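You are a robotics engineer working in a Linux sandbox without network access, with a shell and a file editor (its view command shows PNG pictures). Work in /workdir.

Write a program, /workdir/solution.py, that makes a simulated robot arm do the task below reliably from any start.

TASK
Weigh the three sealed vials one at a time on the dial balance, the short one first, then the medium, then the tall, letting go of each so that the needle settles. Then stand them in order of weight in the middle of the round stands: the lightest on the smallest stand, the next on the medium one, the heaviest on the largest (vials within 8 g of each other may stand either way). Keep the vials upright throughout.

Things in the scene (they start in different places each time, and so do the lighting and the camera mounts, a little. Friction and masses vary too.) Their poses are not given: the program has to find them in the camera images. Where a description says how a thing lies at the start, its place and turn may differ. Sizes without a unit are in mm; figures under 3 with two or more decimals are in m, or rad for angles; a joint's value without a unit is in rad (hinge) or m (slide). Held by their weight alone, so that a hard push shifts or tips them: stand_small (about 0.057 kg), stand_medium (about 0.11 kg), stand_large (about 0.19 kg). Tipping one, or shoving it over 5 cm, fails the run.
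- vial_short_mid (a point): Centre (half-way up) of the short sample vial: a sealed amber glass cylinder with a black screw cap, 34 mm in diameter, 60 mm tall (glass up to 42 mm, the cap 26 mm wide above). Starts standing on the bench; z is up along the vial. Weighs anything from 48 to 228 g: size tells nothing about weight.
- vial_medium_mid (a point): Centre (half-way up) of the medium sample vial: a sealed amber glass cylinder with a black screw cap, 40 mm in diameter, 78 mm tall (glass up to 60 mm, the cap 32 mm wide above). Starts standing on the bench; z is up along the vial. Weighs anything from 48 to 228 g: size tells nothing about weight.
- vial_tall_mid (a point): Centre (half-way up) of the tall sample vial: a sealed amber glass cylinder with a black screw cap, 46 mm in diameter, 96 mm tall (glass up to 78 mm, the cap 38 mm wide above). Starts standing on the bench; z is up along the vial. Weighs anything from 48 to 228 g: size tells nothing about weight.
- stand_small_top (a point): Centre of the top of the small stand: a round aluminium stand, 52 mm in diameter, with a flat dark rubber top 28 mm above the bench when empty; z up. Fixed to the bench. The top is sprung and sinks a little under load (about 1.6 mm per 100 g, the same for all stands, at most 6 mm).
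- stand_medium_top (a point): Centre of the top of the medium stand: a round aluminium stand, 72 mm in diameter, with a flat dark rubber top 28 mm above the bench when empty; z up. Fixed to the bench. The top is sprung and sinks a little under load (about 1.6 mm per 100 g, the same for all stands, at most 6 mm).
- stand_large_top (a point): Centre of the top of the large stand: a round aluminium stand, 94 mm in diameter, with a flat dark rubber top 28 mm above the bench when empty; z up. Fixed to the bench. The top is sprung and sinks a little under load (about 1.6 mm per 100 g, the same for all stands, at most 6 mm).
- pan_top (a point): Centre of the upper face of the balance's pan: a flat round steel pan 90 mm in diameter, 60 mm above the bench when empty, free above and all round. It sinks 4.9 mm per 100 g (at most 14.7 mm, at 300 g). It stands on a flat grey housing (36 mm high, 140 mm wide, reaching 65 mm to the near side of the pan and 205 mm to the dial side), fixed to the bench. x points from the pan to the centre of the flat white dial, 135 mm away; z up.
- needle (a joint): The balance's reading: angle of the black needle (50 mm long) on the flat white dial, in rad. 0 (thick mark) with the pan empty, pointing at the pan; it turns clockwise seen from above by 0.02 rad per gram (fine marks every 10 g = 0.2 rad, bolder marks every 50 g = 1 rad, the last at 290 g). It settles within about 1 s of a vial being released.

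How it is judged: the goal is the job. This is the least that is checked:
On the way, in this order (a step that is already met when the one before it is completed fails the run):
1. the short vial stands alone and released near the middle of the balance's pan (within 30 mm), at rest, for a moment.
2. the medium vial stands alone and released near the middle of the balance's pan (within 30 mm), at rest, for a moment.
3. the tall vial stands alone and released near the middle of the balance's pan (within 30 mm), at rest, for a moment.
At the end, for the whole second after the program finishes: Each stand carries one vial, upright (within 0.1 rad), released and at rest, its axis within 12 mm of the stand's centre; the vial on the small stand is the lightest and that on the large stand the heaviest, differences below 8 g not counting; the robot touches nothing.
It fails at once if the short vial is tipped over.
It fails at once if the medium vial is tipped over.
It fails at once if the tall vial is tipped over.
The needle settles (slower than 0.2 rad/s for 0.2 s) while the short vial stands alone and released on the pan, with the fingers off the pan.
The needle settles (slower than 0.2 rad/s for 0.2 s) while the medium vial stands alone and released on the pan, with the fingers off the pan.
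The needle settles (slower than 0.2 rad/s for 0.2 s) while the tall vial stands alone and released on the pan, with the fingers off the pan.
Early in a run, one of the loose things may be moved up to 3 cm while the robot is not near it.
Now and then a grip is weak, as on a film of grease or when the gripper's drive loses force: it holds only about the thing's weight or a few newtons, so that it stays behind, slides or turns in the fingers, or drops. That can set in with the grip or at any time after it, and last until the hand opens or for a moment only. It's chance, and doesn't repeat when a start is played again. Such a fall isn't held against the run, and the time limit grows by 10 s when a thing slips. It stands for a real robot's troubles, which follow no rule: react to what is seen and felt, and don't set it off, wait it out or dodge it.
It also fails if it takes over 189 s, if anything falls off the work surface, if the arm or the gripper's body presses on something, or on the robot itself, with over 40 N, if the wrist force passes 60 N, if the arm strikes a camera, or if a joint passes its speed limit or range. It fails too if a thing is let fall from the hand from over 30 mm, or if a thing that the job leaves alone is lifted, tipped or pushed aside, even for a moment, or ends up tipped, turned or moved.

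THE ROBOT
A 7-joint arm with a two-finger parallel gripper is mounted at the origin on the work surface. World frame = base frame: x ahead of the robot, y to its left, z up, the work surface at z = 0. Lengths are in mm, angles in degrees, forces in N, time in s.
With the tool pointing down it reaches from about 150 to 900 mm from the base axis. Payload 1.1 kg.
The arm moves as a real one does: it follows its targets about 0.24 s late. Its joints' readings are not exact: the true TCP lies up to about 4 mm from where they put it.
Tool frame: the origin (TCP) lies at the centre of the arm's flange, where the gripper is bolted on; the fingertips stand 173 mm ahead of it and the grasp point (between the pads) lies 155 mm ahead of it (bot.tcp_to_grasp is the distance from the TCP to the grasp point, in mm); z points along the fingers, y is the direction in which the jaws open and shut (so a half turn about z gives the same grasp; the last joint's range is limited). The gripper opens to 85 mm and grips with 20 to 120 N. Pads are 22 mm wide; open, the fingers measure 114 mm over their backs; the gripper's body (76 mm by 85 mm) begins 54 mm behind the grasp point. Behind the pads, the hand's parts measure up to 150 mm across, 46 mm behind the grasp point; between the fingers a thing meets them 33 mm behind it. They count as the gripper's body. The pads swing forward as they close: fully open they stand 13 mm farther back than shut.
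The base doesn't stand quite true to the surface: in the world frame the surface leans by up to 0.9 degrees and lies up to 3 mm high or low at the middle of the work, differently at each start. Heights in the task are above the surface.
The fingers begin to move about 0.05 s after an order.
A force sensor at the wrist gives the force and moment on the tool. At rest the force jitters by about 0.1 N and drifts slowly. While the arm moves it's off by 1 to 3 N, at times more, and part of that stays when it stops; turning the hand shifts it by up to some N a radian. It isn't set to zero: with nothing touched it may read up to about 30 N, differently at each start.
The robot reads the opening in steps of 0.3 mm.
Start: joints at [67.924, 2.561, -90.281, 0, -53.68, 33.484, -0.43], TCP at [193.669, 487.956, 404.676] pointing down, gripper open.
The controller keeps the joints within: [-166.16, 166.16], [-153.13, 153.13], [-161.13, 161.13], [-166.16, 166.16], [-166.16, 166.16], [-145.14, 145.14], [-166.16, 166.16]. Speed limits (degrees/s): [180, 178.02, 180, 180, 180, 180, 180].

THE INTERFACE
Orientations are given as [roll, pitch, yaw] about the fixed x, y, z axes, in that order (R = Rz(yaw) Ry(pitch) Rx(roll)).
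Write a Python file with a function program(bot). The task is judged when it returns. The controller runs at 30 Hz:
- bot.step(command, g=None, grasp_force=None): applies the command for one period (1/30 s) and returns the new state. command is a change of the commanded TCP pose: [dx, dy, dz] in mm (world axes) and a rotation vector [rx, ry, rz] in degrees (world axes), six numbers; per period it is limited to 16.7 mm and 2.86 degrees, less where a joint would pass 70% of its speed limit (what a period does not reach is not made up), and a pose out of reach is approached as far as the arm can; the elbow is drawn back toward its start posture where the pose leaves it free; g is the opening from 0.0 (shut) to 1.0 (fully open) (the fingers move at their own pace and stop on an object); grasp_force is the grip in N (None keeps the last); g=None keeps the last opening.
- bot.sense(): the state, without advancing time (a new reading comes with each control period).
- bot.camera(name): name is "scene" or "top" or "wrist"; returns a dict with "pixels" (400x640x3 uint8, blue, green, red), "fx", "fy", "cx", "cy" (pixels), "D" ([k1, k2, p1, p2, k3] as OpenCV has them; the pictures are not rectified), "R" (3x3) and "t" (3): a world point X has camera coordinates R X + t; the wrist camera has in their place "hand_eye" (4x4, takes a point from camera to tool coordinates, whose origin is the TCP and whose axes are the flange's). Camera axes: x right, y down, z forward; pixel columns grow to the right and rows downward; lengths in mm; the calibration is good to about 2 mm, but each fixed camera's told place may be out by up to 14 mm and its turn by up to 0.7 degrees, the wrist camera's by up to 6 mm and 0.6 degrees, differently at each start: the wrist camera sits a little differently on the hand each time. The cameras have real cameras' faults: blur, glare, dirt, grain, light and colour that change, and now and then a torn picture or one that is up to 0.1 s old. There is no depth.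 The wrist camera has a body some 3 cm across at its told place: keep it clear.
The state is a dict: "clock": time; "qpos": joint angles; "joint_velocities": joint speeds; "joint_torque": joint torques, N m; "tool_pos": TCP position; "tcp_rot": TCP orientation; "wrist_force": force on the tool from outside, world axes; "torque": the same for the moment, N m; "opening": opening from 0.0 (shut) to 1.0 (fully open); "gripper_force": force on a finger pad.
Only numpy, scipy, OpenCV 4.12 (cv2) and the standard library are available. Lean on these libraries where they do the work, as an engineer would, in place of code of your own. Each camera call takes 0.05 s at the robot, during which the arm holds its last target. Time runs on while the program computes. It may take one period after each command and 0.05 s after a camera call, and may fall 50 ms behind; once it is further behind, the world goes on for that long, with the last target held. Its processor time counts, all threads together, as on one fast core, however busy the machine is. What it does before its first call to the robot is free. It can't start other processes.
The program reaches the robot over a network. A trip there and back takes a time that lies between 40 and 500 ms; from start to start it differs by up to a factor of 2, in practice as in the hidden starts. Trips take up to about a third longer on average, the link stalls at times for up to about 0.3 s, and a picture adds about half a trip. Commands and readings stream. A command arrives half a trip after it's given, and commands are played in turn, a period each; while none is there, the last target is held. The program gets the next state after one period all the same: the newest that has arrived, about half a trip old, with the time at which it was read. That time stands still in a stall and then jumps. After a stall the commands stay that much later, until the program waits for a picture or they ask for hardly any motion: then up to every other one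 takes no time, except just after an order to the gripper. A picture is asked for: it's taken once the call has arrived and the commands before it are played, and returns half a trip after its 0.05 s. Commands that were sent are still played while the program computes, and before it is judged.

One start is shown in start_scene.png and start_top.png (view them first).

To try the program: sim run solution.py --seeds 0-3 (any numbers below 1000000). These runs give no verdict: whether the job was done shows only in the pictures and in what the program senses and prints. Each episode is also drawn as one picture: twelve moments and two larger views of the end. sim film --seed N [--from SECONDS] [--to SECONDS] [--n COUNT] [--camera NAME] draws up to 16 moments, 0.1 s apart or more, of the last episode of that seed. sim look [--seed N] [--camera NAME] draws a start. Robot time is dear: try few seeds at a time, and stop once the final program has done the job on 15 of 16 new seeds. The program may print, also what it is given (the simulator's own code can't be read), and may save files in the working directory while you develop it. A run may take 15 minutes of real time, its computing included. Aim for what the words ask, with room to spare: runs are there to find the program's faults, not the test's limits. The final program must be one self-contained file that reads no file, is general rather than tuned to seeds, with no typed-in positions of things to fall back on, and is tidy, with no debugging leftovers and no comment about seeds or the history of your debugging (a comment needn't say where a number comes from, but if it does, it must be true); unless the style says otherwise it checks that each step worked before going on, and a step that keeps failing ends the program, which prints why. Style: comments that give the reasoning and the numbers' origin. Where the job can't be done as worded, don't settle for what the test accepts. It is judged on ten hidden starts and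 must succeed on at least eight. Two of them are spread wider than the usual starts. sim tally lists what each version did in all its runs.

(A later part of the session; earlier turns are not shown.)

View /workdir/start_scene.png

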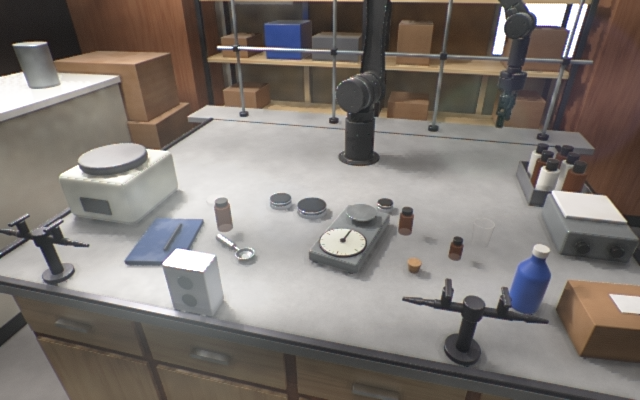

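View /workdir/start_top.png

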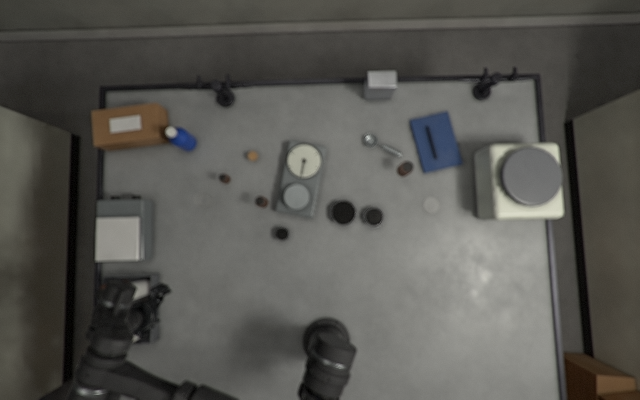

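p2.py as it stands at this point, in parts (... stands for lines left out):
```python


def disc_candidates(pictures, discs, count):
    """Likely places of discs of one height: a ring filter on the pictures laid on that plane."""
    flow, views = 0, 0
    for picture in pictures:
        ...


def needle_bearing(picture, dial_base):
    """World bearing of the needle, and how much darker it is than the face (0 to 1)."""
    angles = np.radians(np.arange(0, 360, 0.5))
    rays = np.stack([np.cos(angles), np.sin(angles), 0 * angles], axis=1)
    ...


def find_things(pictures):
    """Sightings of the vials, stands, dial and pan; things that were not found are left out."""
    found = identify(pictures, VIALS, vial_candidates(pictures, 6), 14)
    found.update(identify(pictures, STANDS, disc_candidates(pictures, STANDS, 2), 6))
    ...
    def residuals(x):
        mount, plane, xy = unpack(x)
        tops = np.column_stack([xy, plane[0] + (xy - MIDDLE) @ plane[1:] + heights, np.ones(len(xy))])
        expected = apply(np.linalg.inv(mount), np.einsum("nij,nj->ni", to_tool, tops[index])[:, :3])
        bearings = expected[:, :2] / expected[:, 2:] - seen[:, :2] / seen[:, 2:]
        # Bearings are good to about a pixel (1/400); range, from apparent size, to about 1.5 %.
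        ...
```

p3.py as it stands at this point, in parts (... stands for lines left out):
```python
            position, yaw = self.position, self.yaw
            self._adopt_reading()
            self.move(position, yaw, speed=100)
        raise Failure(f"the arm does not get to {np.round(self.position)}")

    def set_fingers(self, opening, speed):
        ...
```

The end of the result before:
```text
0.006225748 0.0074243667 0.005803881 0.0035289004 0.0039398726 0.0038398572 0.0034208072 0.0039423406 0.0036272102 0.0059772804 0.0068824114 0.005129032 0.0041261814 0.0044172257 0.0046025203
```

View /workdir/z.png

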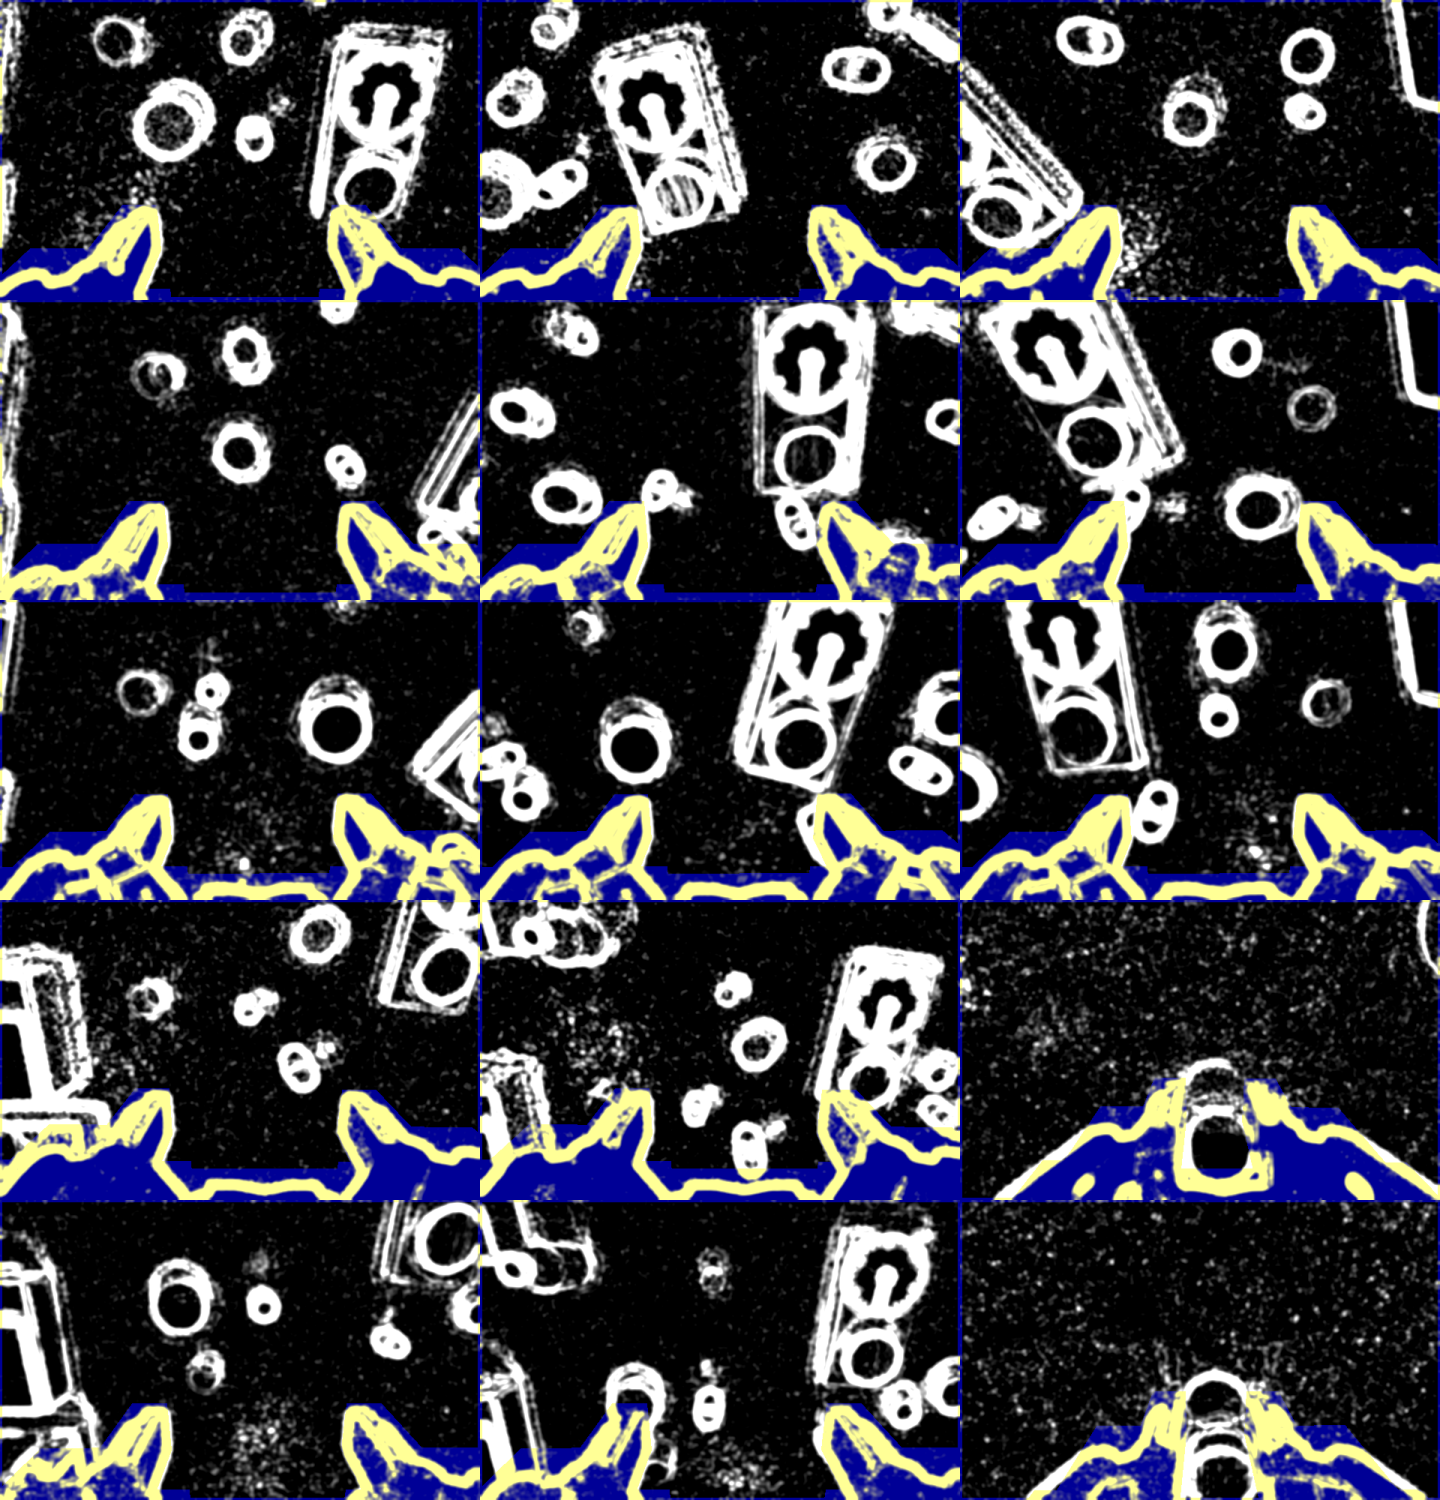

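```bash
cd /workdir; cat > solution.py <<'E'
"""Weigh three vials on a dial balance, then stand them on three stands in order of weight.

Everything is measured with the wrist camera. A survey from above finds the things and calibrates
the camera's mount and the bench plane. Each vial is looked at from close by before it is gripped,
in the hand while it is held, and again after it is let go. Units are mm, N and s; world angles of
the hand are in degrees, other angles in rad.
"""
import copy
import itertools
from collections import namedtuple

import cv2
import numpy as np
from scipy import ndimage, optimize
from scipy.spatial.transform import Rotation

cv2.setNumThreads(1)  # the processor time of all threads is charged, so more of them gain nothing

# ---------------------------------------------------------------- the things (from the task)
Vial = namedtuple("Vial", "name radius height cap_radius")
# face: radius of the disc whose edge shows in pictures. shade: +1 if darker than its rim, -1 if
# brighter, 0 if either. The faces of stands and dial, and the dial's height, were measured in pictures.
Disc = namedtuple("Disc", "name radius height face shade")
VIALS = (Vial("short vial", 17, 60, 13), Vial("medium vial", 20, 78, 16), Vial("tall vial", 23, 96, 19))
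STANDS = (Disc("small stand", 26, 28, 24, 1), Disc("medium stand", 36, 28, 34, 1),
          Disc("large stand", 47, 28, 45, 1))
PAN = Disc("pan", 45, 60, 45, 0)  # steel mirrors the lamps, so it may be bright or dark
DIAL = Disc("dial", 65, 38, 61, -1)
THINGS = (*VIALS, *STANDS, PAN, DIAL)
CAP_HEIGHT = 18
PAN_TO_DIAL = 135
HOUSING_LENGTH, HOUSING_HALF_WIDTH, HOUSING_HEIGHT = (-65, 205), 70, 36  # about the pan's centre
RAD_PER_GRAM = 0.02
PAN_SINK, STAND_SINK = 0.049, 0.016  # mm per gram
LIGHTEST, HEAVIEST = 48, 228

# ---------------------------------------------------------------- the robot (from the task)
PERIOD = 1 / 30
FULL_OPENING = 85
TIP_OPEN, TIP_SHUT = 160, 173  # flange to fingertips
FINGER_THICKNESS = 15  # 114 over the backs at an opening of 85
# The least the gripper offers. It holds the heaviest vial (2.2 N) many times over, and lets a vial
# that is pressed on something slide in the pads rather than load the wrist without limit.
GRIP_FORCE = 20

UP = np.array([0.0, 0.0, 1.0])


class Failure(Exception):
    """A step that cannot be completed; the text says why."""


class Mishap(Exception):
    """A transfer went wrong in a way that a new try can mend."""


def transform(rotation, translation):
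    matrix = np.eye(4)
    matrix[:3, :3], matrix[:3, 3] = rotation.as_matrix(), translation
    return matrix


def apply(matrix, points):
    return np.asarray(points) @ matrix[:3, :3].T + matrix[:3, 3]


def heading(angle):
    """Level unit vector(s) at the given angle(s) from the x axis."""
    return np.stack([np.cos(angle), np.sin(angle), np.zeros_like(angle, dtype=float)], axis=-1)


def level_distance(a, b):
    return np.linalg.norm(np.asarray(a)[..., :2] - np.asarray(b)[..., :2], axis=-1)


def tool_rotation(state):
    return Rotation.from_euler("xyz", state["tcp_rot"], degrees=True)


# ================================================================ pictures
# The part of the bench that is searched, as a grid with rows along x and columns along y.
GRID_ORIGIN, GRID_STEP, GRID_SHAPE = np.array([180.0, -600.0]), 2.0, (340, 601)
MIDDLE = np.array([500.0, 0.0])  # the point about which the bench's lean is expressed


def grid_xy(cells):
    return GRID_ORIGIN + GRID_STEP * np.asarray(cells)


def sample(image, pixels):
    """Bilinear look-up in an image at a 2-D array of (u, v) positions."""
    return cv2.remap(image, pixels.astype(np.float32), None, cv2.INTER_LINEAR, borderMode=cv2.BORDER_REPLICATE)


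def paint_hull(mask, pixels, value):
    cv2.fillConvexPoly(mask, cv2.convexHull(np.clip(pixels, -1e4, 1e4).astype(np.int32)), value)


class Picture:
    """A wrist picture with its pose, reduced to two channels that depend little on the lighting."""

    def __init__(self, shot, state, mount):
        self.focal = np.array([shot["fx"], shot["fy"]])
        self.centre = np.array([shot["cx"], shot["cy"]])  # this camera reports no distortion
        self.tool = transform(tool_rotation(state), state["tool_pos"])
        self.opening = state["opening"] * FULL_OPENING
        colour = cv2.GaussianBlur(shot["pixels"].astype(np.float32), (0, 0), 0.9)
        # Most of the picture above the fingers is grey, so its median gives exposure and white balance.
        colour /= np.maximum(np.median(colour[:280:4, ::4].reshape(-1, 3), axis=0), 1)
        blue, green, red = cv2.split(colour)
        self.light = (blue + 2 * green + red) / 4
        self.amber = (red - (2 * green + blue) / 3) / (self.light + 0.25)  # the offset tames grain in black
        self.set_mount(mount)

    def set_mount(self, mount):
        self.mount = mount
        self.camera = self.tool @ mount
        self.to_camera = np.linalg.inv(self.camera)
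        self.free = self._free_mask()

    def _free_mask(self):
        """1 where the picture shows the scene, 0 on the border and where the hand hides it."""
        mask = np.zeros(self.light.shape, np.uint8)
        mask[3:-3, 3:-3] = 1
        half = self.opening / 2
        tip = TIP_OPEN if self.opening > 80 else TIP_SHUT
        # Boxes in the tool frame, sized to cover the hand in pictures: palm, pads, inner and outer links.
        boxes = [((-20, 20), (-44, 44), (70, 97))]
        for side in (-1, 1):
            boxes += [((-12.5, 12.5), side * np.array([half - 1, half + FINGER_THICKNESS]), (115, tip + 2)),
                      ((-20, 20), side * np.array([max(half - 22, 20), half + 34]), (85, 100)),
                      ((-20, 20), side * np.array([max(half - 4, 22), half + 28]), (85, tip - 42))]
        to_camera = np.linalg.inv(self.mount)
        for box in boxes:
            paint_hull(mask, self.pixels_of(apply(to_camera, list(itertools.product(*box)))), 0)
        return mask

    def pixels_of(self, camera_points):
        return camera_points[..., :2] / np.maximum(camera_points[..., 2:], 1.0) * self.focal + self.centre

    def project(self, points):
        return self.pixels_of(apply(self.to_camera, points))

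    def sees(self, pixels):
        u, v = np.moveaxis(np.rint(pixels).astype(int), -1, 0)
        rows, columns = self.free.shape
        return self.free[np.clip(v, 0, rows - 1), np.clip(u, 0, columns - 1)] > 0

    def on_plane(self, image, height, interpolation=cv2.INTER_LINEAR):
        """An image of this picture laid on the bench grid at the given height; 0 outside the picture."""
        to_world = np.array([[0, GRID_STEP, GRID_ORIGIN[0]], [GRID_STEP, 0, GRID_ORIGIN[1]],
                             [0, 0, height], [0, 0, 1]])
        intrinsics = np.diag([*self.focal, 1.0])
        intrinsics[:2, 2] = self.centre
        return cv2.warpPerspective(image, intrinsics @ self.to_camera[:3] @ to_world, GRID_SHAPE[::-1],
                                   flags=interpolation | cv2.WARP_INVERSE_MAP)

    def valid_on_plane(self, height):
        return self.on_plane(self.free, height, cv2.INTER_NEAREST)


# ================================================================ fitting outlines to edges
# An outline is a set of edge points in a thing's own frame (origin: the middle of its base). Each
# has a direction that leads out of the thing and the signs of the steps in light and in amber
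# along it (light 0: either sign; amber 0: not used).
Outline = namedtuple("Outline", "points tangents outward light amber")
# quality: mean edge vote of the outline's visible points; share: how many of them are visible.
Fit = namedtuple("Fit", "position tilt quality share")
# On recorded pictures the right thing scored 0.45 to 0.95, a wrong one or bare bench under 0.35.
MIN_QUALITY = 0.36
MIN_SHARE = 0.7
VIAL_SHRINK = 0.25  # blur makes the dark vials look this much smaller in radius (measured)


def is_good(fit):
    return fit.quality > MIN_QUALITY and fit.share > MIN_SHARE


def arc(radius, height, angles, light, amber):
    radial, ones = heading(angles), np.ones(len(angles))
    return Outline(radius * radial + height * UP, heading(angles + np.pi / 2), radial, light * ones, amber * ones)


def line(start, end, count, outward, light, amber):
    start, end, ones = np.asarray(start, float), np.asarray(end, float), np.ones(count)
    points = np.linspace(start, end, 2 * count + 1)[1::2]
    tangent = (end - start) / np.linalg.norm(end - start)
    return Outline(points, np.outer(ones, tangent), np.outer(ones, outward), light * ones, amber * ones)


def join(parts):
    return Outline(*map(np.concatenate, zip(*parts)))


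def subset(outline, keep):
    return Outline(*(field[keep] for field in outline))


def outline_of(thing, eye):
    """The edges of a disc or a vial that show from `eye` (the camera, in the thing's frame)."""
    ring = np.linspace(-np.pi, np.pi, 64, endpoint=False)
    if isinstance(thing, Disc):
        return arc(thing.face, thing.height, ring, thing.shade, 0)
    radius, cap_radius = thing.radius - VIAL_SHRINK, thing.cap_radius - VIAL_SHRINK
    shoulder = thing.height - CAP_HEIGHT
    bearing, distance = np.arctan2(eye[1], eye[0]), np.hypot(eye[0], eye[1])
    # The glass's silhouette: the near part of its foot, the far part of its shoulder, two flanks.
    grazing = np.arccos(radius / max(distance, radius))
    near = np.abs(ring) < grazing
    parts = [arc(radius, 0, bearing + ring[near], 0, -1), arc(radius, shoulder, bearing + ring[~near], 0, -1)]
    count = int(shoulder * distance / np.linalg.norm(eye) / 2.5)  # a point per 2.5 mm, as foreshortened
    if count and grazing:
        for radial in heading(bearing + np.array([-grazing, grazing])):
            parts.append(line(radius * radial, radius * radial + shoulder * UP, count, radial, 0, -1))
    glass = join(parts)
    hidden = np.zeros(len(glass.points), bool)
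    for height in np.linspace(shoulder, thing.height, 4):  # sight lines that pass through the cap
        along = (height - glass.points[:, 2:]) / (eye[2] - glass.points[:, 2:])
        hidden |= level_distance(glass.points + along * (eye - glass.points), [0, 0]) < cap_radius + 1
    cap_foot = ring[np.abs(ring) < np.arccos(cap_radius / max(distance, cap_radius))]
    return join([subset(glass, ~hidden), arc(cap_radius, thing.height, ring, 0, 1),
                 arc(cap_radius, shoulder, bearing + cap_foot, 0, 1)])


def image_normals(outline, to_pixels):
    """Pixel positions of an outline's points and their outward unit normals in the picture."""
    pixels, ahead, outside = to_pixels(outline.points + 0.1 * np.stack(
        [np.zeros_like(outline.points), outline.tangents, outline.outward]))
    along = ahead - pixels
    normals = along[:, ::-1] * [1, -1] / (np.linalg.norm(along, axis=1, keepdims=True) + 1e-9)
    return pixels, normals * np.sign(np.sum(normals * (outside - pixels), axis=1, keepdims=True))


def edge_strength(picture, outline, pixels, normals):
    """The step per pixel across each position, counted as far as it has the expected sign."""
    ahead, behind = pixels + 0.7 * normals[:, None], pixels - 0.7 * normals[:, None]
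    light, amber = ((sample(image, ahead) - sample(image, behind)) / 1.4 for image in (picture.light, picture.amber))
    signs = outline.light[:, None]
    # Colour is blurred more than brightness, so its steps are given more weight.
    return np.maximum(np.where(signs == 0, np.abs(light), signs * light) + 1.5 * outline.amber[:, None] * amber, 0)


def best_shift(picture, outline, pixels, normals, reach):
    """The shift of the whole outline, up to `reach` pixels, that puts it on the most edges."""
    steps = 1.5 * np.arange(-int(reach / 1.5), int(reach / 1.5) + 1)
    shifts = np.stack(np.meshgrid(steps, steps), axis=-1).reshape(-1, 2)
    strength = edge_strength(picture, outline, pixels[:, None] + shifts, normals)
    return shifts[np.argmax(np.sqrt(strength).sum(axis=0))]  # the root keeps glints from ruling


def nearest_edges(picture, outline, pixels, normals, reach):
    """For each point, the offset along its normal to the best edge nearby, and that edge's vote."""
    offsets = np.arange(-reach, reach + 0.1, 0.25)
    strength = edge_strength(picture, outline, pixels[:, None] + offsets[:, None] * normals[:, None], normals)
    best, peak = np.argmax(strength, axis=1), strength.max(axis=1)
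    vote = peak ** 2 / (peak ** 2 + 0.03 ** 2)  # from 0 to 1; 0.03 a pixel is a few times the grain
    return offsets[best], vote * ((best > 0) & (best < len(offsets) - 1))


def align(picture, outline_at, pixels_at, spread, reach, masked=True):
    """Fit parameters, which start at 0 and are expected within `spread`, to the picture's edges.

    outline_at(parameters) gives the outline, pixels_at(parameters, points) projects its points.
    Returns the parameters, the quality and the visible share.
    """
    spread = np.asarray(spread, float)
    parameters = np.zeros(len(spread))
    for window in (None, 3.5, 2.5, 2.0, 2.0):  # first a plain shift, then each point on its own
        outline = outline_at(parameters)
        pixels, normals = image_normals(outline, lambda points: pixels_at(parameters, points))
        seen = picture.sees(pixels) | (not masked)
        if seen.sum() < 12:
            return parameters, 0.0, 0.0
        outline, pixels, normals = subset(outline, seen), pixels[seen], normals[seen]
        if window is None:
            offsets, votes = normals @ best_shift(picture, outline, pixels, normals, reach), np.ones(len(pixels))
        else:
            offsets, votes = nearest_edges(picture, outline, pixels, normals, window)
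        # With the parameters in units of their spread, the prior is the identity matrix.
        slopes = np.stack([np.sum((pixels_at(parameters + 0.01 * change, outline.points) - pixels) * normals, axis=1)
                           for change in np.diag(spread)], axis=1) / 0.01
        weights = votes
        for _ in range(4):  # reweighting drops the points that caught some other edge
            weighted = slopes.T * weights
            step = np.linalg.solve(weighted @ slopes + np.eye(len(spread)), weighted @ offsets - parameters / spread)
            weights = votes / (1 + ((offsets - slopes @ step) / 0.8) ** 2)
        parameters = parameters + step * spread
    return parameters, weights.mean(), seen.mean()


def fit_thing(picture, thing, guess, reach, height_spread=0.3):
    """Fit an upright thing whose base is within about `reach` of `guess`."""
    guess = np.asarray(guess, float)
    scale = picture.focal[0] / max(apply(picture.to_camera, guess + thing.height / 2 * UP)[2], 100)
    shift, quality, share = align(picture, lambda p: outline_of(thing, picture.camera[:3, 3] - guess - p),
                                  lambda p, points: picture.project(guess + p + points),
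                                  [50, 50, height_spread], reach * scale)
    return Fit(guess + shift, 0.0, quality, share)


def fit_held_vial(picture, vial, base, tilt):
    """Fit a vial between the pads, starting from its base (tool frame) and its tilt about the jaws' axis."""
    to_camera = np.linalg.inv(picture.mount)
    middle = vial.height / 2 * UP
    start = base + Rotation.from_euler("xy", [np.pi, tilt]).apply(middle)

    def pose(p):
        turn = Rotation.from_euler("xy", [np.pi, tilt + p[3]])  # the tool's z points down the vial
        return transform(turn, start + p[:3] - turn.apply(middle))

    # The pads centre the vial along y; it is free to move along x and z and to turn about y.
    p, quality, share = align(picture, lambda p: outline_of(vial, apply(np.linalg.inv(pose(p)), picture.mount[:3, 3])),
                              lambda p, points: picture.pixels_of(apply(to_camera @ pose(p), points)),
                              [3, 0.3, 3, 0.02], 14)
    return Fit(pose(p)[:3, 3], tilt + p[3], quality, share)


def fit_fingertips(pictures):
    """How far the camera sits from its told place on the hand, from the fully open fingers."""
    picture = copy.copy(pictures[0])
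    picture.light = np.median([each.light for each in pictures], axis=0)  # keeps the hand, drops the scene
    half, parts = FULL_OPENING / 2, []
    width = 10  # half a pad as it shows in pictures: the 22 mm pads have rounded edges
    for side in (-1, 1):
        y, inward = side * half, (0, -side, 0)
        parts += [line((width, y + side, TIP_OPEN), (width, y + 6 * side, TIP_OPEN), 12, UP, 1, 0),
                  line((width - 2, y, TIP_OPEN), (4 - width, y, TIP_OPEN), 16, inward, 1, 0),
                  line((-width, y, TIP_OPEN - 4), (-width, y, TIP_OPEN - 24), 16, inward, 1, 0)]
    outline, to_camera = join(parts), np.linalg.inv(picture.mount)
    fits = []
    for start in np.outer([-6, -3, 0, 3, 6], picture.mount[:3, 2]):
        # The mount may be out by 6 mm and 0.6 degrees: up to some 27 pixels at the fingertips.
        shift, quality, _ = align(picture, lambda p: outline,
                                  lambda p, points: picture.pixels_of(apply(to_camera, points - start - p)),
                                  [6, 6, 6], 27, masked=False)
        fits.append((start + shift, quality))
    shift, quality = max(fits, key=lambda fit: fit[1])
    if quality < MIN_QUALITY:
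        raise Failure("the fingers cannot be made out in the wrist pictures")
    return shift


def needle_bearing(picture, dial_base):
    """World bearing of the needle, and how much darker it is than the face (0 to 1)."""
    angles = np.radians(np.arange(0, 360, 0.5))
    # Between the hub and the marks only the needle is dark. It rides a little above the face.
    rays = heading(angles)[:, None] * np.linspace(14, 44, 16)[:, None]
    pixels = picture.project(dial_base + (DIAL.height + 3) * UP + rays)
    if not picture.sees(pixels).all():
        return 0.0, 0.0
    light = sample(picture.light, pixels).mean(axis=1)
    # Shadows are broad and the needle is narrow, so compare with a running median over 40 degrees.
    darkness = 1 - light / ndimage.median_filter(light, 81, mode="wrap")
    darkness = ndimage.gaussian_filter1d(darkness, 5, mode="wrap")
    return angles[np.argmax(darkness)], darkness.max()


# ================================================================ finding the things
def peaks(score, count, separation):
    """Bench positions of the highest local maxima of a map on the grid."""
    score, found = score.copy(), []
    for _ in range(count):
        row, column = np.unravel_index(np.argmax(score), score.shape)
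        found.append(grid_xy([row, column]))
        cv2.circle(score, (int(column), int(row)), int(separation / GRID_STEP), float(score.min()), -1)
    return found


def disc_candidates(pictures, discs):
    """Likely places of discs of one height: a ring filter on the pictures laid on that plane."""
    flow, views = 0, 0
    for picture in pictures:
        light, valid = picture.on_plane(picture.light, discs[0].height), picture.valid_on_plane(discs[0].height)
        gradient = np.stack([cv2.Sobel(light, -1, 0, 1), cv2.Sobel(light, -1, 1, 0)]) / 8
        # Strong edges are levelled off so that a whole ring counts for more than a glint.
        flow, views = flow + gradient * (valid / (cv2.magnitude(*gradient) + 0.05)), views + valid
    flow = (flow / (views + 0.5)).astype(np.float32)
    found = []
    for disc in discs:
        half = int(disc.face / GRID_STEP) + 4
        offsets = (np.indices((2 * half + 1,) * 2) - half) * GRID_STEP
        distance = np.hypot(*offsets) + 1e-6
        ring = np.exp(-0.5 * ((distance - disc.face) / 2.5) ** 2) * disc.shade / distance
        found += peaks(sum(cv2.filter2D(flow[axis], -1, ring * offsets[axis]) for axis in (0, 1)), 3, 30)
    return found


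def vial_candidates(pictures):
    """Likely places of vials: small patches that are amber from every side, as a vial's foot is."""
    total, views = 0, 0
    for picture in pictures:
        valid = picture.valid_on_plane(15)
        total, views = total + picture.on_plane(np.clip(picture.amber, 0, 0.2), 15) * valid, views + valid
    amber = (total / (views + 0.5)).astype(np.float32)
    blobs = cv2.GaussianBlur(amber, (0, 0), 10 / GRID_STEP) - cv2.GaussianBlur(amber, (0, 0), 30 / GRID_STEP)
    return peaks(blobs, 8, 40)  # more than three, as cork and cardboard have the same hue


def identify(pictures, things, candidates, reach):
    """Give each thing the candidate base that it fits best. Returns {thing: [(picture, fit), ...]}."""
    places = []
    for candidate in candidates:
        if all(level_distance(candidate, other) > 12 for other in places):
            places.append(candidate)
    scores, sightings = np.zeros((len(things), len(places))), {}
    for (i, thing), (j, place) in itertools.product(enumerate(things), enumerate(places)):
        fits = [(picture, fit_thing(picture, thing, place, reach, height_spread=3))
                for picture in pictures if picture.sees(picture.project(place + thing.height / 2 * UP))]
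        fits = [(picture, fit) for picture, fit in fits if fit.share > MIN_SHARE]
        # The two best views decide: in others the thing may be hidden, or have been moved since.
        best = sorted(fit.quality for _, fit in fits)[-2:]
        scores[i, j] = sum(best) / (len(best) + 0.2)
        good = [(picture, fit) for picture, fit in fits if is_good(fit)]
        sightings[i, j] = [each for each in good if level_distance(each[1].position, good[-1][1].position) < 9]
    pairs = zip(*optimize.linear_sum_assignment(scores, maximize=True))
    return {things[i]: sightings[i, j] for i, j in pairs if sightings[i, j]}


def mean_position(sightings):
    return np.median([fit.position for _, fit in sightings], axis=0)


def find_things(pictures):
    """Sightings of the vials, stands, dial and pan; things that were not found are left out."""
    def on_bench(candidates):
        return [np.append(xy[:2], 0) for xy in candidates]

    found = identify(pictures, VIALS, on_bench(vial_candidates(pictures)), 14)
    # A vial's black cap can pass for a small stand.
    stands = [xy for xy in disc_candidates(pictures, STANDS)
              if all(level_distance(xy, mean_position(vial)) > 30 for vial in found.values())]
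    found.update(identify(pictures, STANDS, on_bench(stands), 6))
    found.update(identify(pictures, [DIAL], on_bench(disc_candidates(pictures, [DIAL])), 6))
    if DIAL in found:  # with the pan empty, the needle points at it
        bearing, _ = max((needle_bearing(picture, fit.position) for picture, fit in found[DIAL]), key=lambda b: b[1])
        pan = mean_position(found[DIAL]) + PAN_TO_DIAL * heading(bearing)
        found.update(identify(pictures, [PAN], on_bench([pan]), 8))
    return found


def calibrate(found, told_mount, fingertip_shift):
    """Adjust the camera's mount, the bench plane and the places together so that all sightings agree.

    Returns the mount, the plane (height at MIDDLE, slopes along x and y) and {thing: (x, y)}.
    """
    things = list(found)
    rows = [(i, picture, fit.position + thing.height * UP)
            for i, thing in enumerate(things) for picture, fit in found[thing]]
    index = np.array([i for i, _, _ in rows])
    heights = np.array([thing.height for thing in things])
    to_tool = np.array([np.linalg.inv(picture.tool) for _, picture, _ in rows])
    seen = np.array([apply(picture.to_camera, top) for _, picture, top in rows])
    tips = TIP_OPEN * UP
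    tips_seen = apply(np.linalg.inv(told_mount), tips - fingertip_shift)
    # About half the task's bounds: mount 0.6 degrees and 6 mm; bench 3 mm (and the arm's 4), 0.9 degrees.
    spread = np.array([0.005] * 3 + [3.0] * 3 + [4.0, 0.008, 0.008])

    def unpack(x):
        turn = Rotation.from_rotvec(x[:3]) * Rotation.from_matrix(told_mount[:3, :3])
        return transform(turn, told_mount[:3, 3] + x[3:6]), x[6:9], x[9:].reshape(-1, 2)

    def residuals(x):
        mount, plane, xy = unpack(x)
        tops = np.column_stack([xy, plane[0] + (xy - MIDDLE) @ plane[1:] + heights, np.ones(len(xy))])
        expected = apply(np.linalg.inv(mount), np.einsum("nij,nj->ni", to_tool, tops[index])[:, :3])
        bearings = expected[:, :2] / expected[:, 2:] - seen[:, :2] / seen[:, 2:]
        # Taken as good to: bearings a pixel (1/400), range from apparent size 1.5 %, fingertips 0.7 mm.
        return np.concatenate([bearings.ravel() * 400, (expected[:, 2] / seen[:, 2] - 1) / 0.015,
                               (apply(mount, tips_seen) - tips) / 0.7, x[:9] / spread])

    start = np.concatenate([np.zeros(9)] + [mean_position(found[thing])[:2] for thing in things])
    mount, plane, xy = unpack(optimize.least_squares(residuals, start, loss="soft_l1", x_scale="jac").x)
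    return mount, plane, dict(zip(things, xy))


def find_clutter(pictures, bodies):
    """Top points of whatever else stands on the bench, clear glass included.

    Anything with sharp edges is taken as solid; a cell of space is empty if some picture shows
    plain bench through it. The known `bodies` (point sets) are left out. Shadows leave some false
    points, so the result only guides the choice between ways to hold the hand.
    """
    solid, empty = 1, 2  # flags; 0 says nothing
    verdicts = []
    for picture in pictures:
        detail = np.abs(cv2.GaussianBlur(picture.light, (0, 0), 1) - cv2.GaussianBlur(picture.light, (0, 0), 3))
        detail = cv2.GaussianBlur(np.minimum(detail, 0.03), (0, 0), 2)
        usable = picture.free.copy()
        for body in bodies:
            paint_hull(usable, picture.project(body), 0)
        usable = cv2.erode(usable, np.ones((13, 13), np.uint8)) > 0
        edges = (detail > np.median(detail[::4, ::4]) + 0.005) & usable  # the median is the grain
        edges = cv2.morphologyEx(edges.astype(np.uint8), cv2.MORPH_CLOSE, np.ones((5, 5), np.uint8))
        verdict = np.full(edges.shape, empty, np.uint8)
        for contour in cv2.findContours(edges, cv2.RETR_EXTERNAL, cv2.CHAIN_APPROX_SIMPLE)[0]:
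            if cv2.contourArea(contour) > 120:  # smaller specks are glints on the bench
                cv2.drawContours(verdict, [cv2.convexHull(contour) if len(contour) < 200 else contour], 0, solid, -1)
        verdicts.append(verdict * usable)
    standing, tops = np.ones(GRID_SHAPE, bool), np.zeros(GRID_SHAPE)
    for height in range(10, 190, 15):
        flags = np.bitwise_or.reduce([picture.on_plane(verdict, height, cv2.INTER_NEAREST)
                                      for picture, verdict in zip(pictures, verdicts)])
        standing &= flags == solid
        tops[standing] = height + 8
    cells = 2 * np.argwhere(tops[::2, ::2] > 0)
    return np.column_stack([grid_xy(cells), tops[tuple(cells.T)]])


class Bench:
    """What is known of the bench: its plane, the base point of each thing, and the clutter."""

    def __init__(self, plane, places):
        self.plane = plane
        self.base = {thing: np.append(xy, self.height_at(xy)) for thing, xy in places.items()}
        self.grams = {}
        self.clutter = np.zeros((0, 3))
        towards_dial = self.base[DIAL] - self.base[PAN]
        self.balance_bearing = np.arctan2(towards_dial[1], towards_dial[0])
        self.balance = transform(Rotation.from_euler("z", self.balance_bearing), self.base[PAN])

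    def height_at(self, xy):
        return self.plane[0] + (np.asarray(xy)[:2] - MIDDLE) @ self.plane[1:]

    def top(self, thing):
        return self.base[thing] + thing.height * UP

    def disc_under(self, xy):
        return next((disc for disc in (PAN, *STANDS) if level_distance(xy, self.base[disc]) < disc.radius), None)

    def over_housing(self, xy):
        along, across, _ = apply(np.linalg.inv(self.balance), [xy[0], xy[1], 0])
        return HOUSING_LENGTH[0] < along < HOUSING_LENGTH[1] and abs(across) < HOUSING_HALF_WIDTH

    def resting_place(self, vial, xy):
        """Where the base of a vial is if it stands at xy, on whatever lies there."""
        disc = self.disc_under(xy)
        if disc:
            grams = self.grams.get(vial, (LIGHTEST + HEAVIEST) / 2)
            lift = disc.height - grams * (PAN_SINK if disc is PAN else STAND_SINK)
        else:
            lift = HOUSING_HEIGHT * self.over_housing(xy)
        return np.append(xy[:2], self.height_at(xy) + lift)

    def bodies(self, without=None):
        """The things, and the balance's housing, as points on their lower and upper rims."""
        ring = heading(np.linspace(0, 2 * np.pi, 32, endpoint=False))
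        rims = [(base + thing.radius * ring, thing.height) for thing, base in self.base.items() if thing != without]
        corners = [(x, y * HOUSING_HALF_WIDTH, 0) for x, y in zip(np.repeat(HOUSING_LENGTH, 2), (-1, 1, 1, -1))]
        sides = np.linspace(corners, np.roll(corners, 1, axis=0), 30).reshape(-1, 3)
        rims.append((apply(self.balance, sides), HOUSING_HEIGHT))
        return [np.concatenate([rim, rim + height * UP]) for rim, height in rims]


# ================================================================ moving the arm
def hand_rotation(yaw, lean=0.0):
    """The tool pointing down at the given yaw, then turned by `lean` about the jaws' axis."""
    return Rotation.from_euler("xyz", [180, 0, yaw], degrees=True) * Rotation.from_euler("y", lean)


class Arm:
    """Smooth straight moves. Commands are changes of pose, so the commanded pose is tracked here."""

    def __init__(self, bot):
        self.bot = bot
        self.state = bot.sense()
        self.opening = FULL_OPENING
        self.position, self.rotation = np.array(self.state["tool_pos"], float), tool_rotation(self.state)

    @property
    def yaw(self):
        return self.rotation.as_euler("xyz", degrees=True)[2]

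    @property
    def gap(self):
        return self.state["opening"] * FULL_OPENING

    @property
    def force_up(self):
        return self.state["wrist_force"][2]

    def step(self, shift=(0, 0, 0), turn=(0, 0, 0)):
        self.state = self.bot.step([*shift, *turn], self.opening / FULL_OPENING, GRIP_FORCE)
        self.position = self.position + shift
        self.rotation = Rotation.from_rotvec(turn, degrees=True) * self.rotation

    def wait(self, seconds):
        for _ in range(round(seconds / PERIOD)):
            self.step()

    def move(self, position, rotation=None, speed=400.0, acceleration=1200.0, stop=lambda: False):
        """Command a straight move without waiting for the arm. Returns False if stop() cut it short."""
        shift = np.asarray(position, float) - self.position
        turn = np.zeros(3) if rotation is None else (rotation * self.rotation.inv()).as_rotvec(degrees=True)
        length, angle = np.linalg.norm(shift), np.linalg.norm(turn)
        # A pulse of constant speed smoothed by a ramp. The controller allows 500 mm/s and 86 deg/s.
        turn_speed, turn_acceleration = 75, 300
        pulse = max(length / speed, angle / turn_speed,
                    np.sqrt(length / acceleration), np.sqrt(angle / turn_acceleration), PERIOD)
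        ramp = max(length / pulse / acceleration, angle / pulse / turn_acceleration, PERIOD)
        profile = np.convolve(np.ones(int(np.ceil(pulse / PERIOD))), np.ones(int(np.ceil(ramp / PERIOD))))
        for share in profile / profile.sum():
            self.step(share * shift, share * turn)
            if stop():
                return False
        return True

    def move_to_height(self, z, **options):
        return self.move([*self.position[:2], z], **options)

    def settle(self):
        """Wait until the arm stands at the commanded pose, making up what the controller left out."""
        for _ in range(3):
            for _ in range(round(2.0 / PERIOD)):  # longer than lag, slowest trip and a stall together
                self.step()
                if (np.linalg.norm(self.state["tool_pos"] - self.position) < 1.0
                        and np.degrees((tool_rotation(self.state) * self.rotation.inv()).magnitude()) < 0.2
                        and np.abs(self.state["joint_velocities"]).max() < 1.2):
                    return
            position, rotation = self.position, self.rotation
            self.position, self.rotation = np.array(self.state["tool_pos"], float), tool_rotation(self.state)
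            self.move(position, rotation, speed=100)
        raise Failure(f"the arm does not get to {np.round(self.position)}")

    def set_fingers(self, opening):
        """Ramp the opening at 70 mm/s, so that the first pad to touch nudges a vial and does not knock it."""
        count = max(1, int(abs(opening - self.opening) / 70 / PERIOD))
        for value in np.linspace(self.opening, opening, count + 1)[1:]:
            self.opening = value
            self.step()

    def wait_until(self, condition, seconds):
        for _ in range(round(seconds / PERIOD)):
            if condition():
                return True
            self.step()
        return False

    def picture(self, mount=None):
        """A wrist picture; the arm must be at rest, as pictures carry no time."""
        shot = self.bot.camera("wrist")
        self.state = self.bot.sense()
        return Picture(shot, self.state, np.array(shot["hand_eye"]) if mount is None else mount)


# ================================================================ the job
# Two rows of hand positions from which the pictures overlap and cover the work area, and a third
# round, between them and lower, for when something was missed.
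SURVEY_ROUNDS = ([(490, 300, 580), (490, 0, 580), (490, -300, 580), (680, -240, 580), (710, 0, 580), (680, 240, 580)],
                 [(580, 380, 480), (400, 150, 480), (400, -150, 480), (580, -380, 480), (720, -130, 480),
                  (720, 130, 480)])
# A vial's top sits this far behind the grasp point: it would meet the hand at 33. The pads then
# cover some 22 mm of glass.
GRASP_DEPTH = 26
FINGER_ROOM = 11  # on each side of a vial; several times the error of a close look
# More than the 22 mm by which a vial can slide down in the pads unnoticed by the finger opening.
CLEARANCE = 26
CLUTTER_HEIGHT = 75  # the tallest loose clutter seen among the things is a glass beaker about this tall
TEST_LIFT = 16  # clears the pan, which follows the heaviest vial up by 11 mm
SLIDE_LIMIT = 4  # three times the scatter of the in-hand measurement
CARRYING = dict(speed=280, acceleration=800)
TRIES = 5


class Job:
    def __init__(self, bot):
        self.arm = Arm(bot)
        self.to_grasp = bot.tcp_to_grasp
        self.mount = self.bench = None
        self.parking = {}  # vial: the spot of bench it came from, which is known to be free
        self.just_seen = None  # the thing last measured, if nothing has been touched since

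    def log(self, text):
        print(f"{self.arm.state['clock']:5.1f} s  {text}")

    # ------------------------------------------------------------ looking
    def survey(self):
        """Find all things and calibrate the camera's mount and the bench plane on them."""
        pictures = []
        for positions in SURVEY_ROUNDS:
            for position in positions:
                self.arm.move(position, hand_rotation(0))
                self.arm.settle()
                pictures.append(self.arm.picture())
            told_mount = pictures[-1].mount
            fingertip_shift = fit_fingertips(pictures[-len(positions):])
            for picture in pictures:
                picture.set_mount(transform(Rotation.identity(), fingertip_shift) @ told_mount)
            found = find_things(pictures)
            missing = [thing.name for thing in THINGS if thing not in found]
            if not missing:
                break
            self.log(f"not found yet: {', '.join(missing)}")
        else:
            raise Failure(f"cannot find: {', '.join(missing)}")
        self.mount, plane, places = calibrate(found, told_mount, fingertip_shift)
        self.bench = Bench(plane, places)
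        for picture in pictures:
            picture.set_mount(self.mount)
        self.bench.clutter = find_clutter(pictures, self.bench.bodies())
        self.log("found " + ", ".join(f"{thing.name} ({x:.0f}, {y:.0f})" for thing, (x, y) in places.items()))

    def hover(self, xy, yaw, extra_height=0):
        """Take the empty hand over xy, with the fingertips above every vial. The camera then sees xy."""
        arm = self.arm
        z = max(self.bench.top(vial)[2] for vial in VIALS) + CLEARANCE + TIP_SHUT + extra_height
        if arm.position[2] < z - 1:
            arm.move_to_height(z)
        arm.opening = FULL_OPENING
        arm.move([*xy[:2], z], hand_rotation(yaw))
        arm.settle()

    def measure(self, picture, thing, reach):
        """Update a thing's place from a picture; returns whether it was there."""
        fit = fit_thing(picture, thing, self.bench.base[thing], reach, height_spread=3)
        if not is_good(fit):
            return False
        # Apparent size gives the height poorly, so the place is refitted at the height it must have.
        if thing in VIALS:
            base = self.bench.resting_place(thing, fit.position)
        else:
            base = np.append(fit.position[:2], self.bench.height_at(fit.position))
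        fit = fit_thing(picture, thing, base, 6)
        if is_good(fit):
            self.bench.base[thing] = fit.position
        return is_good(fit)

    def look_at(self, thing, yaw):
        """Measure a thing from close by, and its neighbours too: one of them may have been moved 3 cm."""
        # If the thing is not made out, glare or dirt may be to blame: try from elsewhere.
        for offset in ((0, 0, 0), (0, 0, 0), (30, 35, 0), (-30, -35, 0)):
            self.hover(self.bench.base[thing] + offset, yaw)
            picture = self.arm.picture(self.mount)
            if self.measure(picture, thing, 36):
                break
        else:
            return False
        for other in (*VIALS, *STANDS):
            distance = level_distance(self.bench.base[other], self.bench.base[thing])
            if other != thing and distance < 140 and not self.is_stacked(other):
                self.measure(picture, other, 32)
        self.just_seen = thing
        return True

    def is_stacked(self, thing):
        """Whether the thing stands on another or carries one."""
        return any(other != thing and level_distance(self.bench.base[other], self.bench.base[thing]) < 20
                   for other in THINGS)

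    def search(self, thing):
        """Look from higher up for a thing that is not where it was thought to be."""
        bench, pictures = self.bench, []
        for offset in ((60, 70, 0), (20, -70, 0)):
            self.hover(bench.base[thing] + offset, 0, extra_height=170)
            pictures.append(self.arm.picture(self.mount))
        if thing in VIALS:
            peers, places = VIALS, [bench.resting_place(thing, xy) for xy in vial_candidates(pictures)]
        else:
            peers, places = STANDS, [np.append(xy, bench.height_at(xy)) for xy in disc_candidates(pictures, [thing])]
        places = [place for place in places
                  if all(level_distance(place, bench.base[peer]) > 25 for peer in peers if peer != thing)]
        found = identify(pictures, [thing], places, 25)
        if found:
            bench.base[thing] = mean_position(found[thing])
        return bool(found)

    def locate(self, thing, yaw):
        if not (self.look_at(thing, yaw) or self.search(thing) and self.look_at(thing, yaw)):
            raise Failure(f"the {thing.name} is not seen standing near {np.round(self.bench.base[thing][:2])}")

    def look_in_hand(self, vial, held):
        """Measure the vial in the tool frame, starting from where it was (`held`); None if not made out."""
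        for _ in range(2):
            picture = self.arm.picture(self.mount)
            fit = fit_held_vial(picture, vial, held.position, held.tilt)
            if fit.quality < 0.55:  # it has moved, or shows poorly: try the slides and turns that the pads allow
                starts = itertools.product((0, 7, 14, 21, 28, 35), (-0.3, -0.15, 0, 0.15, 0.3))
                fit = max([fit] + [fit_held_vial(picture, vial, self.seat(vial, slide, tilt), tilt)
                                   for slide, tilt in starts], key=lambda each: each.quality)
            if fit.quality > MIN_QUALITY:
                return fit
        return None

    def read_dial(self):
        """The balance's reading in grams, once two pictures agree that the needle stands still."""
        bench, yaw = self.bench, self.arm.yaw
        # Drawn back along the hand's x axis, so that the dial shows above the fingers.
        for back, aside in ((30, 0), (30, 60), (60, -60)):
            self.hover(bench.base[DIAL] - back * heading(np.radians(yaw)) + aside * heading(np.radians(yaw + 90)), yaw)
            previous = np.inf
            for _ in range(4):
                picture = self.arm.picture(self.mount)
                fit = fit_thing(picture, DIAL, bench.base[DIAL], 8)
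                bearing, darkness = needle_bearing(picture, fit.position)
                # Zero points at the pan, and the needle turns clockwise.
                grams = (bench.balance_bearing + np.pi - bearing) % (2 * np.pi) / RAD_PER_GRAM
                if is_good(fit) and darkness > 0.15 and LIGHTEST - 10 < grams < HEAVIEST + 10:
                    if abs(grams - previous) < 1.0:
                        return (grams + previous) / 2
                    previous = grams
                self.arm.wait(0.15)  # with the call itself, longer than the 0.2 s for which it must be still
        raise Failure("the needle gives no steady reading that a vial could cause")

    # ------------------------------------------------------------ planning
    def best_yaw(self, vial, base):
        """The yaw that gives the hand most room around a vial standing at `base`, for the least turning."""
        grasp = base + (vial.height - GRASP_DEPTH) * UP
        known, clutter = (points[level_distance(points, grasp) < 140] - grasp
                          for points in (np.concatenate(self.bench.bodies(without=vial)), self.bench.clutter))
        fingers = vial.radius + FINGER_ROOM + FINGER_THICKNESS
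        # The hand as boxes about the grasp point, from the task's sizes with a margin below each:
        # (lowest height, x from, x to, half width) of fingers, links, body and camera.
        boxes = ((-26, -14, 14, fingers), (5, -20, 20, fingers + 13), (30, -40, 40, 75), (95, 55, 100, 25))

        def room(points, yaw):
            along, across = points @ heading(np.radians(yaw)), np.abs(points @ heading(np.radians(yaw + 90)))
            gaps = [np.where(points[:, 2] > low, np.max([start - along, along - end, across - half], axis=0), 99)
                    for low, start, end, half in boxes]
            return np.min(gaps, axis=0)

        def cost(yaw):
            # One unit of cost: 30 degrees of turning, 27 mm of room to a known thing, or a few clutter cells.
            crowding = np.sum(np.exp(-np.maximum(room(clutter, yaw), 0) / 8)) / 4
            return (np.exp((27 - room(known, yaw).min(initial=99)) / 7) + min(crowding, 25)
                    + abs(yaw - self.arm.yaw) / 30)

        # A half turn gives the same grasp, and this range keeps the last joint far from its limits.
        return min([np.clip(self.arm.yaw, -89, 89), *np.linspace(-89, 89, 25)], key=cost)

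    def carrying_height(self, vial, start, goal):
        """The lowest height for the vial's base that clears all that lies near the straight way."""
        way = np.linspace(start, goal, 30)
        points = np.concatenate(self.bench.bodies(without=vial))
        near = level_distance(points[:, None], way).min(axis=1) < 80  # the hand is 150 across
        return max(points[near, 2].max(initial=0), self.bench.height_at(goal) + CLUTTER_HEIGHT) + CLEARANCE

    # ------------------------------------------------------------ handling
    def seat(self, vial, slide=0.0, tilt=0.0):
        """The base of a gripped vial in the tool frame, after sliding and turning about the grasp point."""
        return self.to_grasp * UP + Rotation.from_euler("y", tilt).apply((vial.height - GRASP_DEPTH + slide) * UP)

    def is_lost(self, vial):
        return self.arm.gap < 2 * vial.cap_radius - 4  # the fingers have closed past even the cap

    def check_held(self, vial):
        if self.is_lost(vial):
            # It has fallen about where the hand is now; look there first.
            self.bench.base[vial] = self.bench.resting_place(vial, self.arm.state["tool_pos"])
            raise Mishap("it slipped out of the fingers")

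    def grip(self, vial):
        """Close the fingers on a vial where it stands. Returns its pose in the hand."""
        arm, bench = self.arm, self.bench
        if self.just_seen != vial:
            self.locate(vial, self.best_yaw(vial, bench.base[vial]))
        self.just_seen = None
        base = bench.base[vial]
        rotation = hand_rotation(self.best_yaw(vial, base))
        arm.opening = 2 * (vial.radius + FINGER_ROOM)
        arm.move([*base[:2], arm.position[2]], rotation)
        arm.move(base - rotation.apply(self.seat(vial)), speed=220, acceleration=900)
        arm.settle()
        arm.set_fingers(2 * vial.radius - 4)
        arm.opening = 0
        arm.wait_until(lambda: arm.gap < 2 * vial.radius + 1 and arm.state["gripper_force"] > GRIP_FORCE / 2, 1.5)
        held = self.look_in_hand(vial, Fit(self.seat(vial), 0.0, 1.0, 1.0))
        # The opening reads about 1.3 mm less than the diameter that is held.
        if held is None or abs(arm.gap + 1.3 - 2 * vial.radius) > 2.5:
            self.release(vial)
            raise Mishap(f"the grip is not right (opening {arm.gap:.1f} mm)")
        return held

    def release(self, vial):
        arm, opening = self.arm, 2 * (vial.radius + FINGER_ROOM)
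        arm.opening = arm.gap
        arm.set_fingers(opening)
        if not arm.wait_until(lambda: arm.gap > opening - 6, 2.0):
            raise Failure("the fingers do not open")

    def set_down(self, vial, held, place, press):
        """Lower the vial until its base is `press` below `place`, or meets something firm, and let go."""
        arm = self.arm
        # A vial that has turned in the pads is stood upright by leaning the hand; a small tilt rights itself.
        rotation = hand_rotation(arm.yaw, -held.tilt if abs(held.tilt) > 0.1 else 0.0)
        touch = place - rotation.apply(held.position)
        self.bench.base[vial] = self.bench.resting_place(vial, place)
        readings = []
        for _ in range(3):
            arm.step()
            readings.append(arm.force_up)

        def pressing():  # above the sensor's error in motion, and the springs' force at the usual depth
            return arm.force_up - np.mean(readings) > 5

        # Heights are good to 2 or 3 mm. The last stretch is slow because a stop takes some 0.4 s to act.
        if not (arm.move(touch + (max(-press, 0) + 3.5) * UP, rotation, speed=45, acceleration=300, stop=pressing)
                and arm.move(touch - press * UP, speed=8, stop=pressing) and not arm.wait_until(pressing, 0.3)):
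            arm.move_to_height(arm.state["tool_pos"][2] + 0.5, acceleration=5000)
            arm.wait(0.3)
        self.release(vial)

    def transfer(self, vial, disc):
        """One try at moving a vial onto a disc, or with None back to its spot on the bench."""
        arm, bench = self.arm, self.bench
        held = self.grip(vial)
        # Where the base is, as the in-hand measurement has it: putting it back there cancels that one's bias.
        start = arm.position + arm.rotation.apply(held.position)
        self.parking.setdefault(vial, start)

        # A short lift shows whether the grip holds while a slip can still do no harm.
        arm.move(arm.position + TEST_LIFT * UP, acceleration=400)
        arm.settle()
        lifted = self.look_in_hand(vial, held)
        self.check_held(vial)
        if lifted is None or np.linalg.norm(lifted.position - held.position) > SLIDE_LIMIT:
            self.set_down(vial, lifted or held, start, -1)
            raise Mishap("it slides in the fingers")

        # The sprung tops are pressed in, by less than their travel (14.7 and 6 mm), so that the vial
        # surely stands. The bench does not yield: there the vial is let go just above it.
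        goal = bench.top(disc) if disc else self.parking[vial]
        press = 5 if disc is PAN else 2 if disc else -1.5
        rotation = hand_rotation(self.best_yaw(vial, goal))
        over_goal = goal - rotation.apply(lifted.position)
        z = max(over_goal[2] + self.carrying_height(vial, start, goal) - goal[2], arm.position[2])
        watched = dict(CARRYING, stop=lambda: self.is_lost(vial))
        if arm.move_to_height(z, **watched) and arm.move([*over_goal[:2], z], rotation, **watched):
            by_the_cap = arm.gap < 2 * vial.radius - 4  # then it may hang a cap's height lower still
            arm.move_to_height(over_goal[2] + CLEARANCE + CAP_HEIGHT * by_the_cap, **watched)
        self.check_held(vial)
        arm.settle()
        arrived = self.look_in_hand(vial, lifted) or lifted
        self.check_held(vial)
        if np.linalg.norm(arrived.position - lifted.position) > SLIDE_LIMIT:
            self.log(f"the {vial.name} has shifted in the fingers; allowing for it")
            lifted = arrived
        self.set_down(vial, lifted, goal, press)

    def bring(self, vial, disc):
        """Move a vial onto a disc (None: onto the bench), and try again until it is seen standing there."""
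        bench = self.bench
        for _ in range(TRIES):
            try:
                self.transfer(vial, disc)
            except Mishap as mishap:
                self.log(f"{vial.name}: {mishap}")
            self.locate(vial, self.arm.yaw)
            base = bench.base[vial]
            if disc is None:
                if not bench.disc_under(base) and not bench.over_housing(base):
                    return
            else:
                offset = level_distance(base, bench.base[disc])
                if offset < (15 if disc is PAN else 6):  # half of what the task allows
                    self.log(f"the {vial.name} stands on the {disc.name}, {offset:.1f} mm from its middle")
                    return
        raise Failure(f"the {vial.name} is not on the {disc.name if disc else 'bench'} after {TRIES} tries")

    def run(self):
        self.survey()
        bench = self.bench
        for vial in VIALS:
            self.bring(vial, PAN)
            bench.grams[vial] = self.read_dial()
            bench.base[vial] = bench.resting_place(vial, bench.base[vial])
            self.log(f"the {vial.name} weighs {bench.grams[vial]:.0f} g")
            if vial is not VIALS[-1]:  # the last one goes from the pan straight to its stand
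                self.bring(vial, None)
        stand_of = dict(zip(sorted(VIALS, key=bench.grams.get), STANDS))
        for vial in reversed(VIALS):
            self.locate(stand_of[vial], self.arm.yaw)
            self.bring(vial, stand_of[vial])
        self.log("done")


def program(bot):
    try:
        Job(bot).run()
    except Failure as failure:
        print(f"Stopped: {failure}")
E
cat > t4.py <<'E'
from solution import *
import pickle,glob,time,sys
np.set_printoptions(precision=2,suppress=True,linewidth=150)
def load(f):
    o=pickle.load(open(f,'rb'))
    o=o[3:] if '/s' in f else o[0]
    he=np.array(o[0][1]['hand_eye']); t=time.time()
    P=[Picture(c,s,he) for n,c,s in o[:6]]
    sh=fit_fingertips(P); he2=he.copy(); he2[:3,3]+=sh
    for p in P:p.set_mount(he2)
    F=find_things(P); print(f,sh,{k.name:[round(float(f.quality),2) for _,f in v] for k,v in F.items()},time.time()-t)
    m,pl,xy=calibrate(F,he,sh); B=Bench(pl,xy)
    for p in P:p.set_mount(m)
    B.clutter=find_clutter(P,B.bodies()); print(time.time()-t)
    return m,B,o,P
if __name__=='__main__':
  T=[]
  for f in sys.argv[1:]:
    m,B,o,P=load(f)
    a=sum(p.on_plane(p.light,0)*p.valid_on_plane(0) for p in P)/(sum(p.valid_on_plane(0) for p in P)+1e-3)
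    im=cv2.cvtColor(np.clip(a*120,0,255).astype('u1'),8)
    for x,y,z in B.clutter:
        r,c=((np.array([x,y])-GRID_ORIGIN)/2).astype(int); im[r:r+2,c:c+2]=cv2.applyColorMap(np.uint8([[min(255,z*2)]]),2)[0,0]
    for t,b in B.base.items():
        r,c=((b[:2]-GRID_ORIGIN)/2).astype(int); cv2.circle(im,(int(c),int(r)),t.radius//2,(255,0,255))
    T.append(im[::-1,::-1])
  if len(T)%2:T.append(T[0]*0)
  cv2.imwrite('z.png',np.vstack([np.hstack(T[i:i+2]) for i in range(0,len(T),2)]))
E
python3 t4.py data/*.pkl
cat > t5.py <<'E'
from t4 import *
for f in sys.argv[1:]:
    m,B,o,P=load(f)
    for i,(n,c,s) in enumerate(o):
        g=s['opening']*85
        if g<50:
            v=min(VIALS,key=lambda v:abs(2*v.radius-1.3-g)); p=Picture(c,s,m)
            seat=lambda sl,t:154.7*UP+Rotation.from_euler("y",t).apply((v.height-26+sl)*UP)
            a=fit_held_vial(p,v,seat(0,0),0); t=time.time()
            al=sorted([fit_held_vial(p,v,seat(sl,t),t) for sl in (0,7,14,21,28,35) for t in (-.3,-.15,0,.15,.3)],key=lambda e:-e.quality)
            w=[e for e in al if np.linalg.norm(e.position-a.position)>5][0]
            b=fit_held_vial(p,v,seat(4,.07),.07)
            print(i,v.name,a.position-seat(0,0),np.array(a[1:]),'| off',b.position-a.position,round(b.quality,2),'| wrong',w.position-a.position,np.array(w[1:3]),round(time.time()-t,2))
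E
python3 t5.py data/r*.pkl
```

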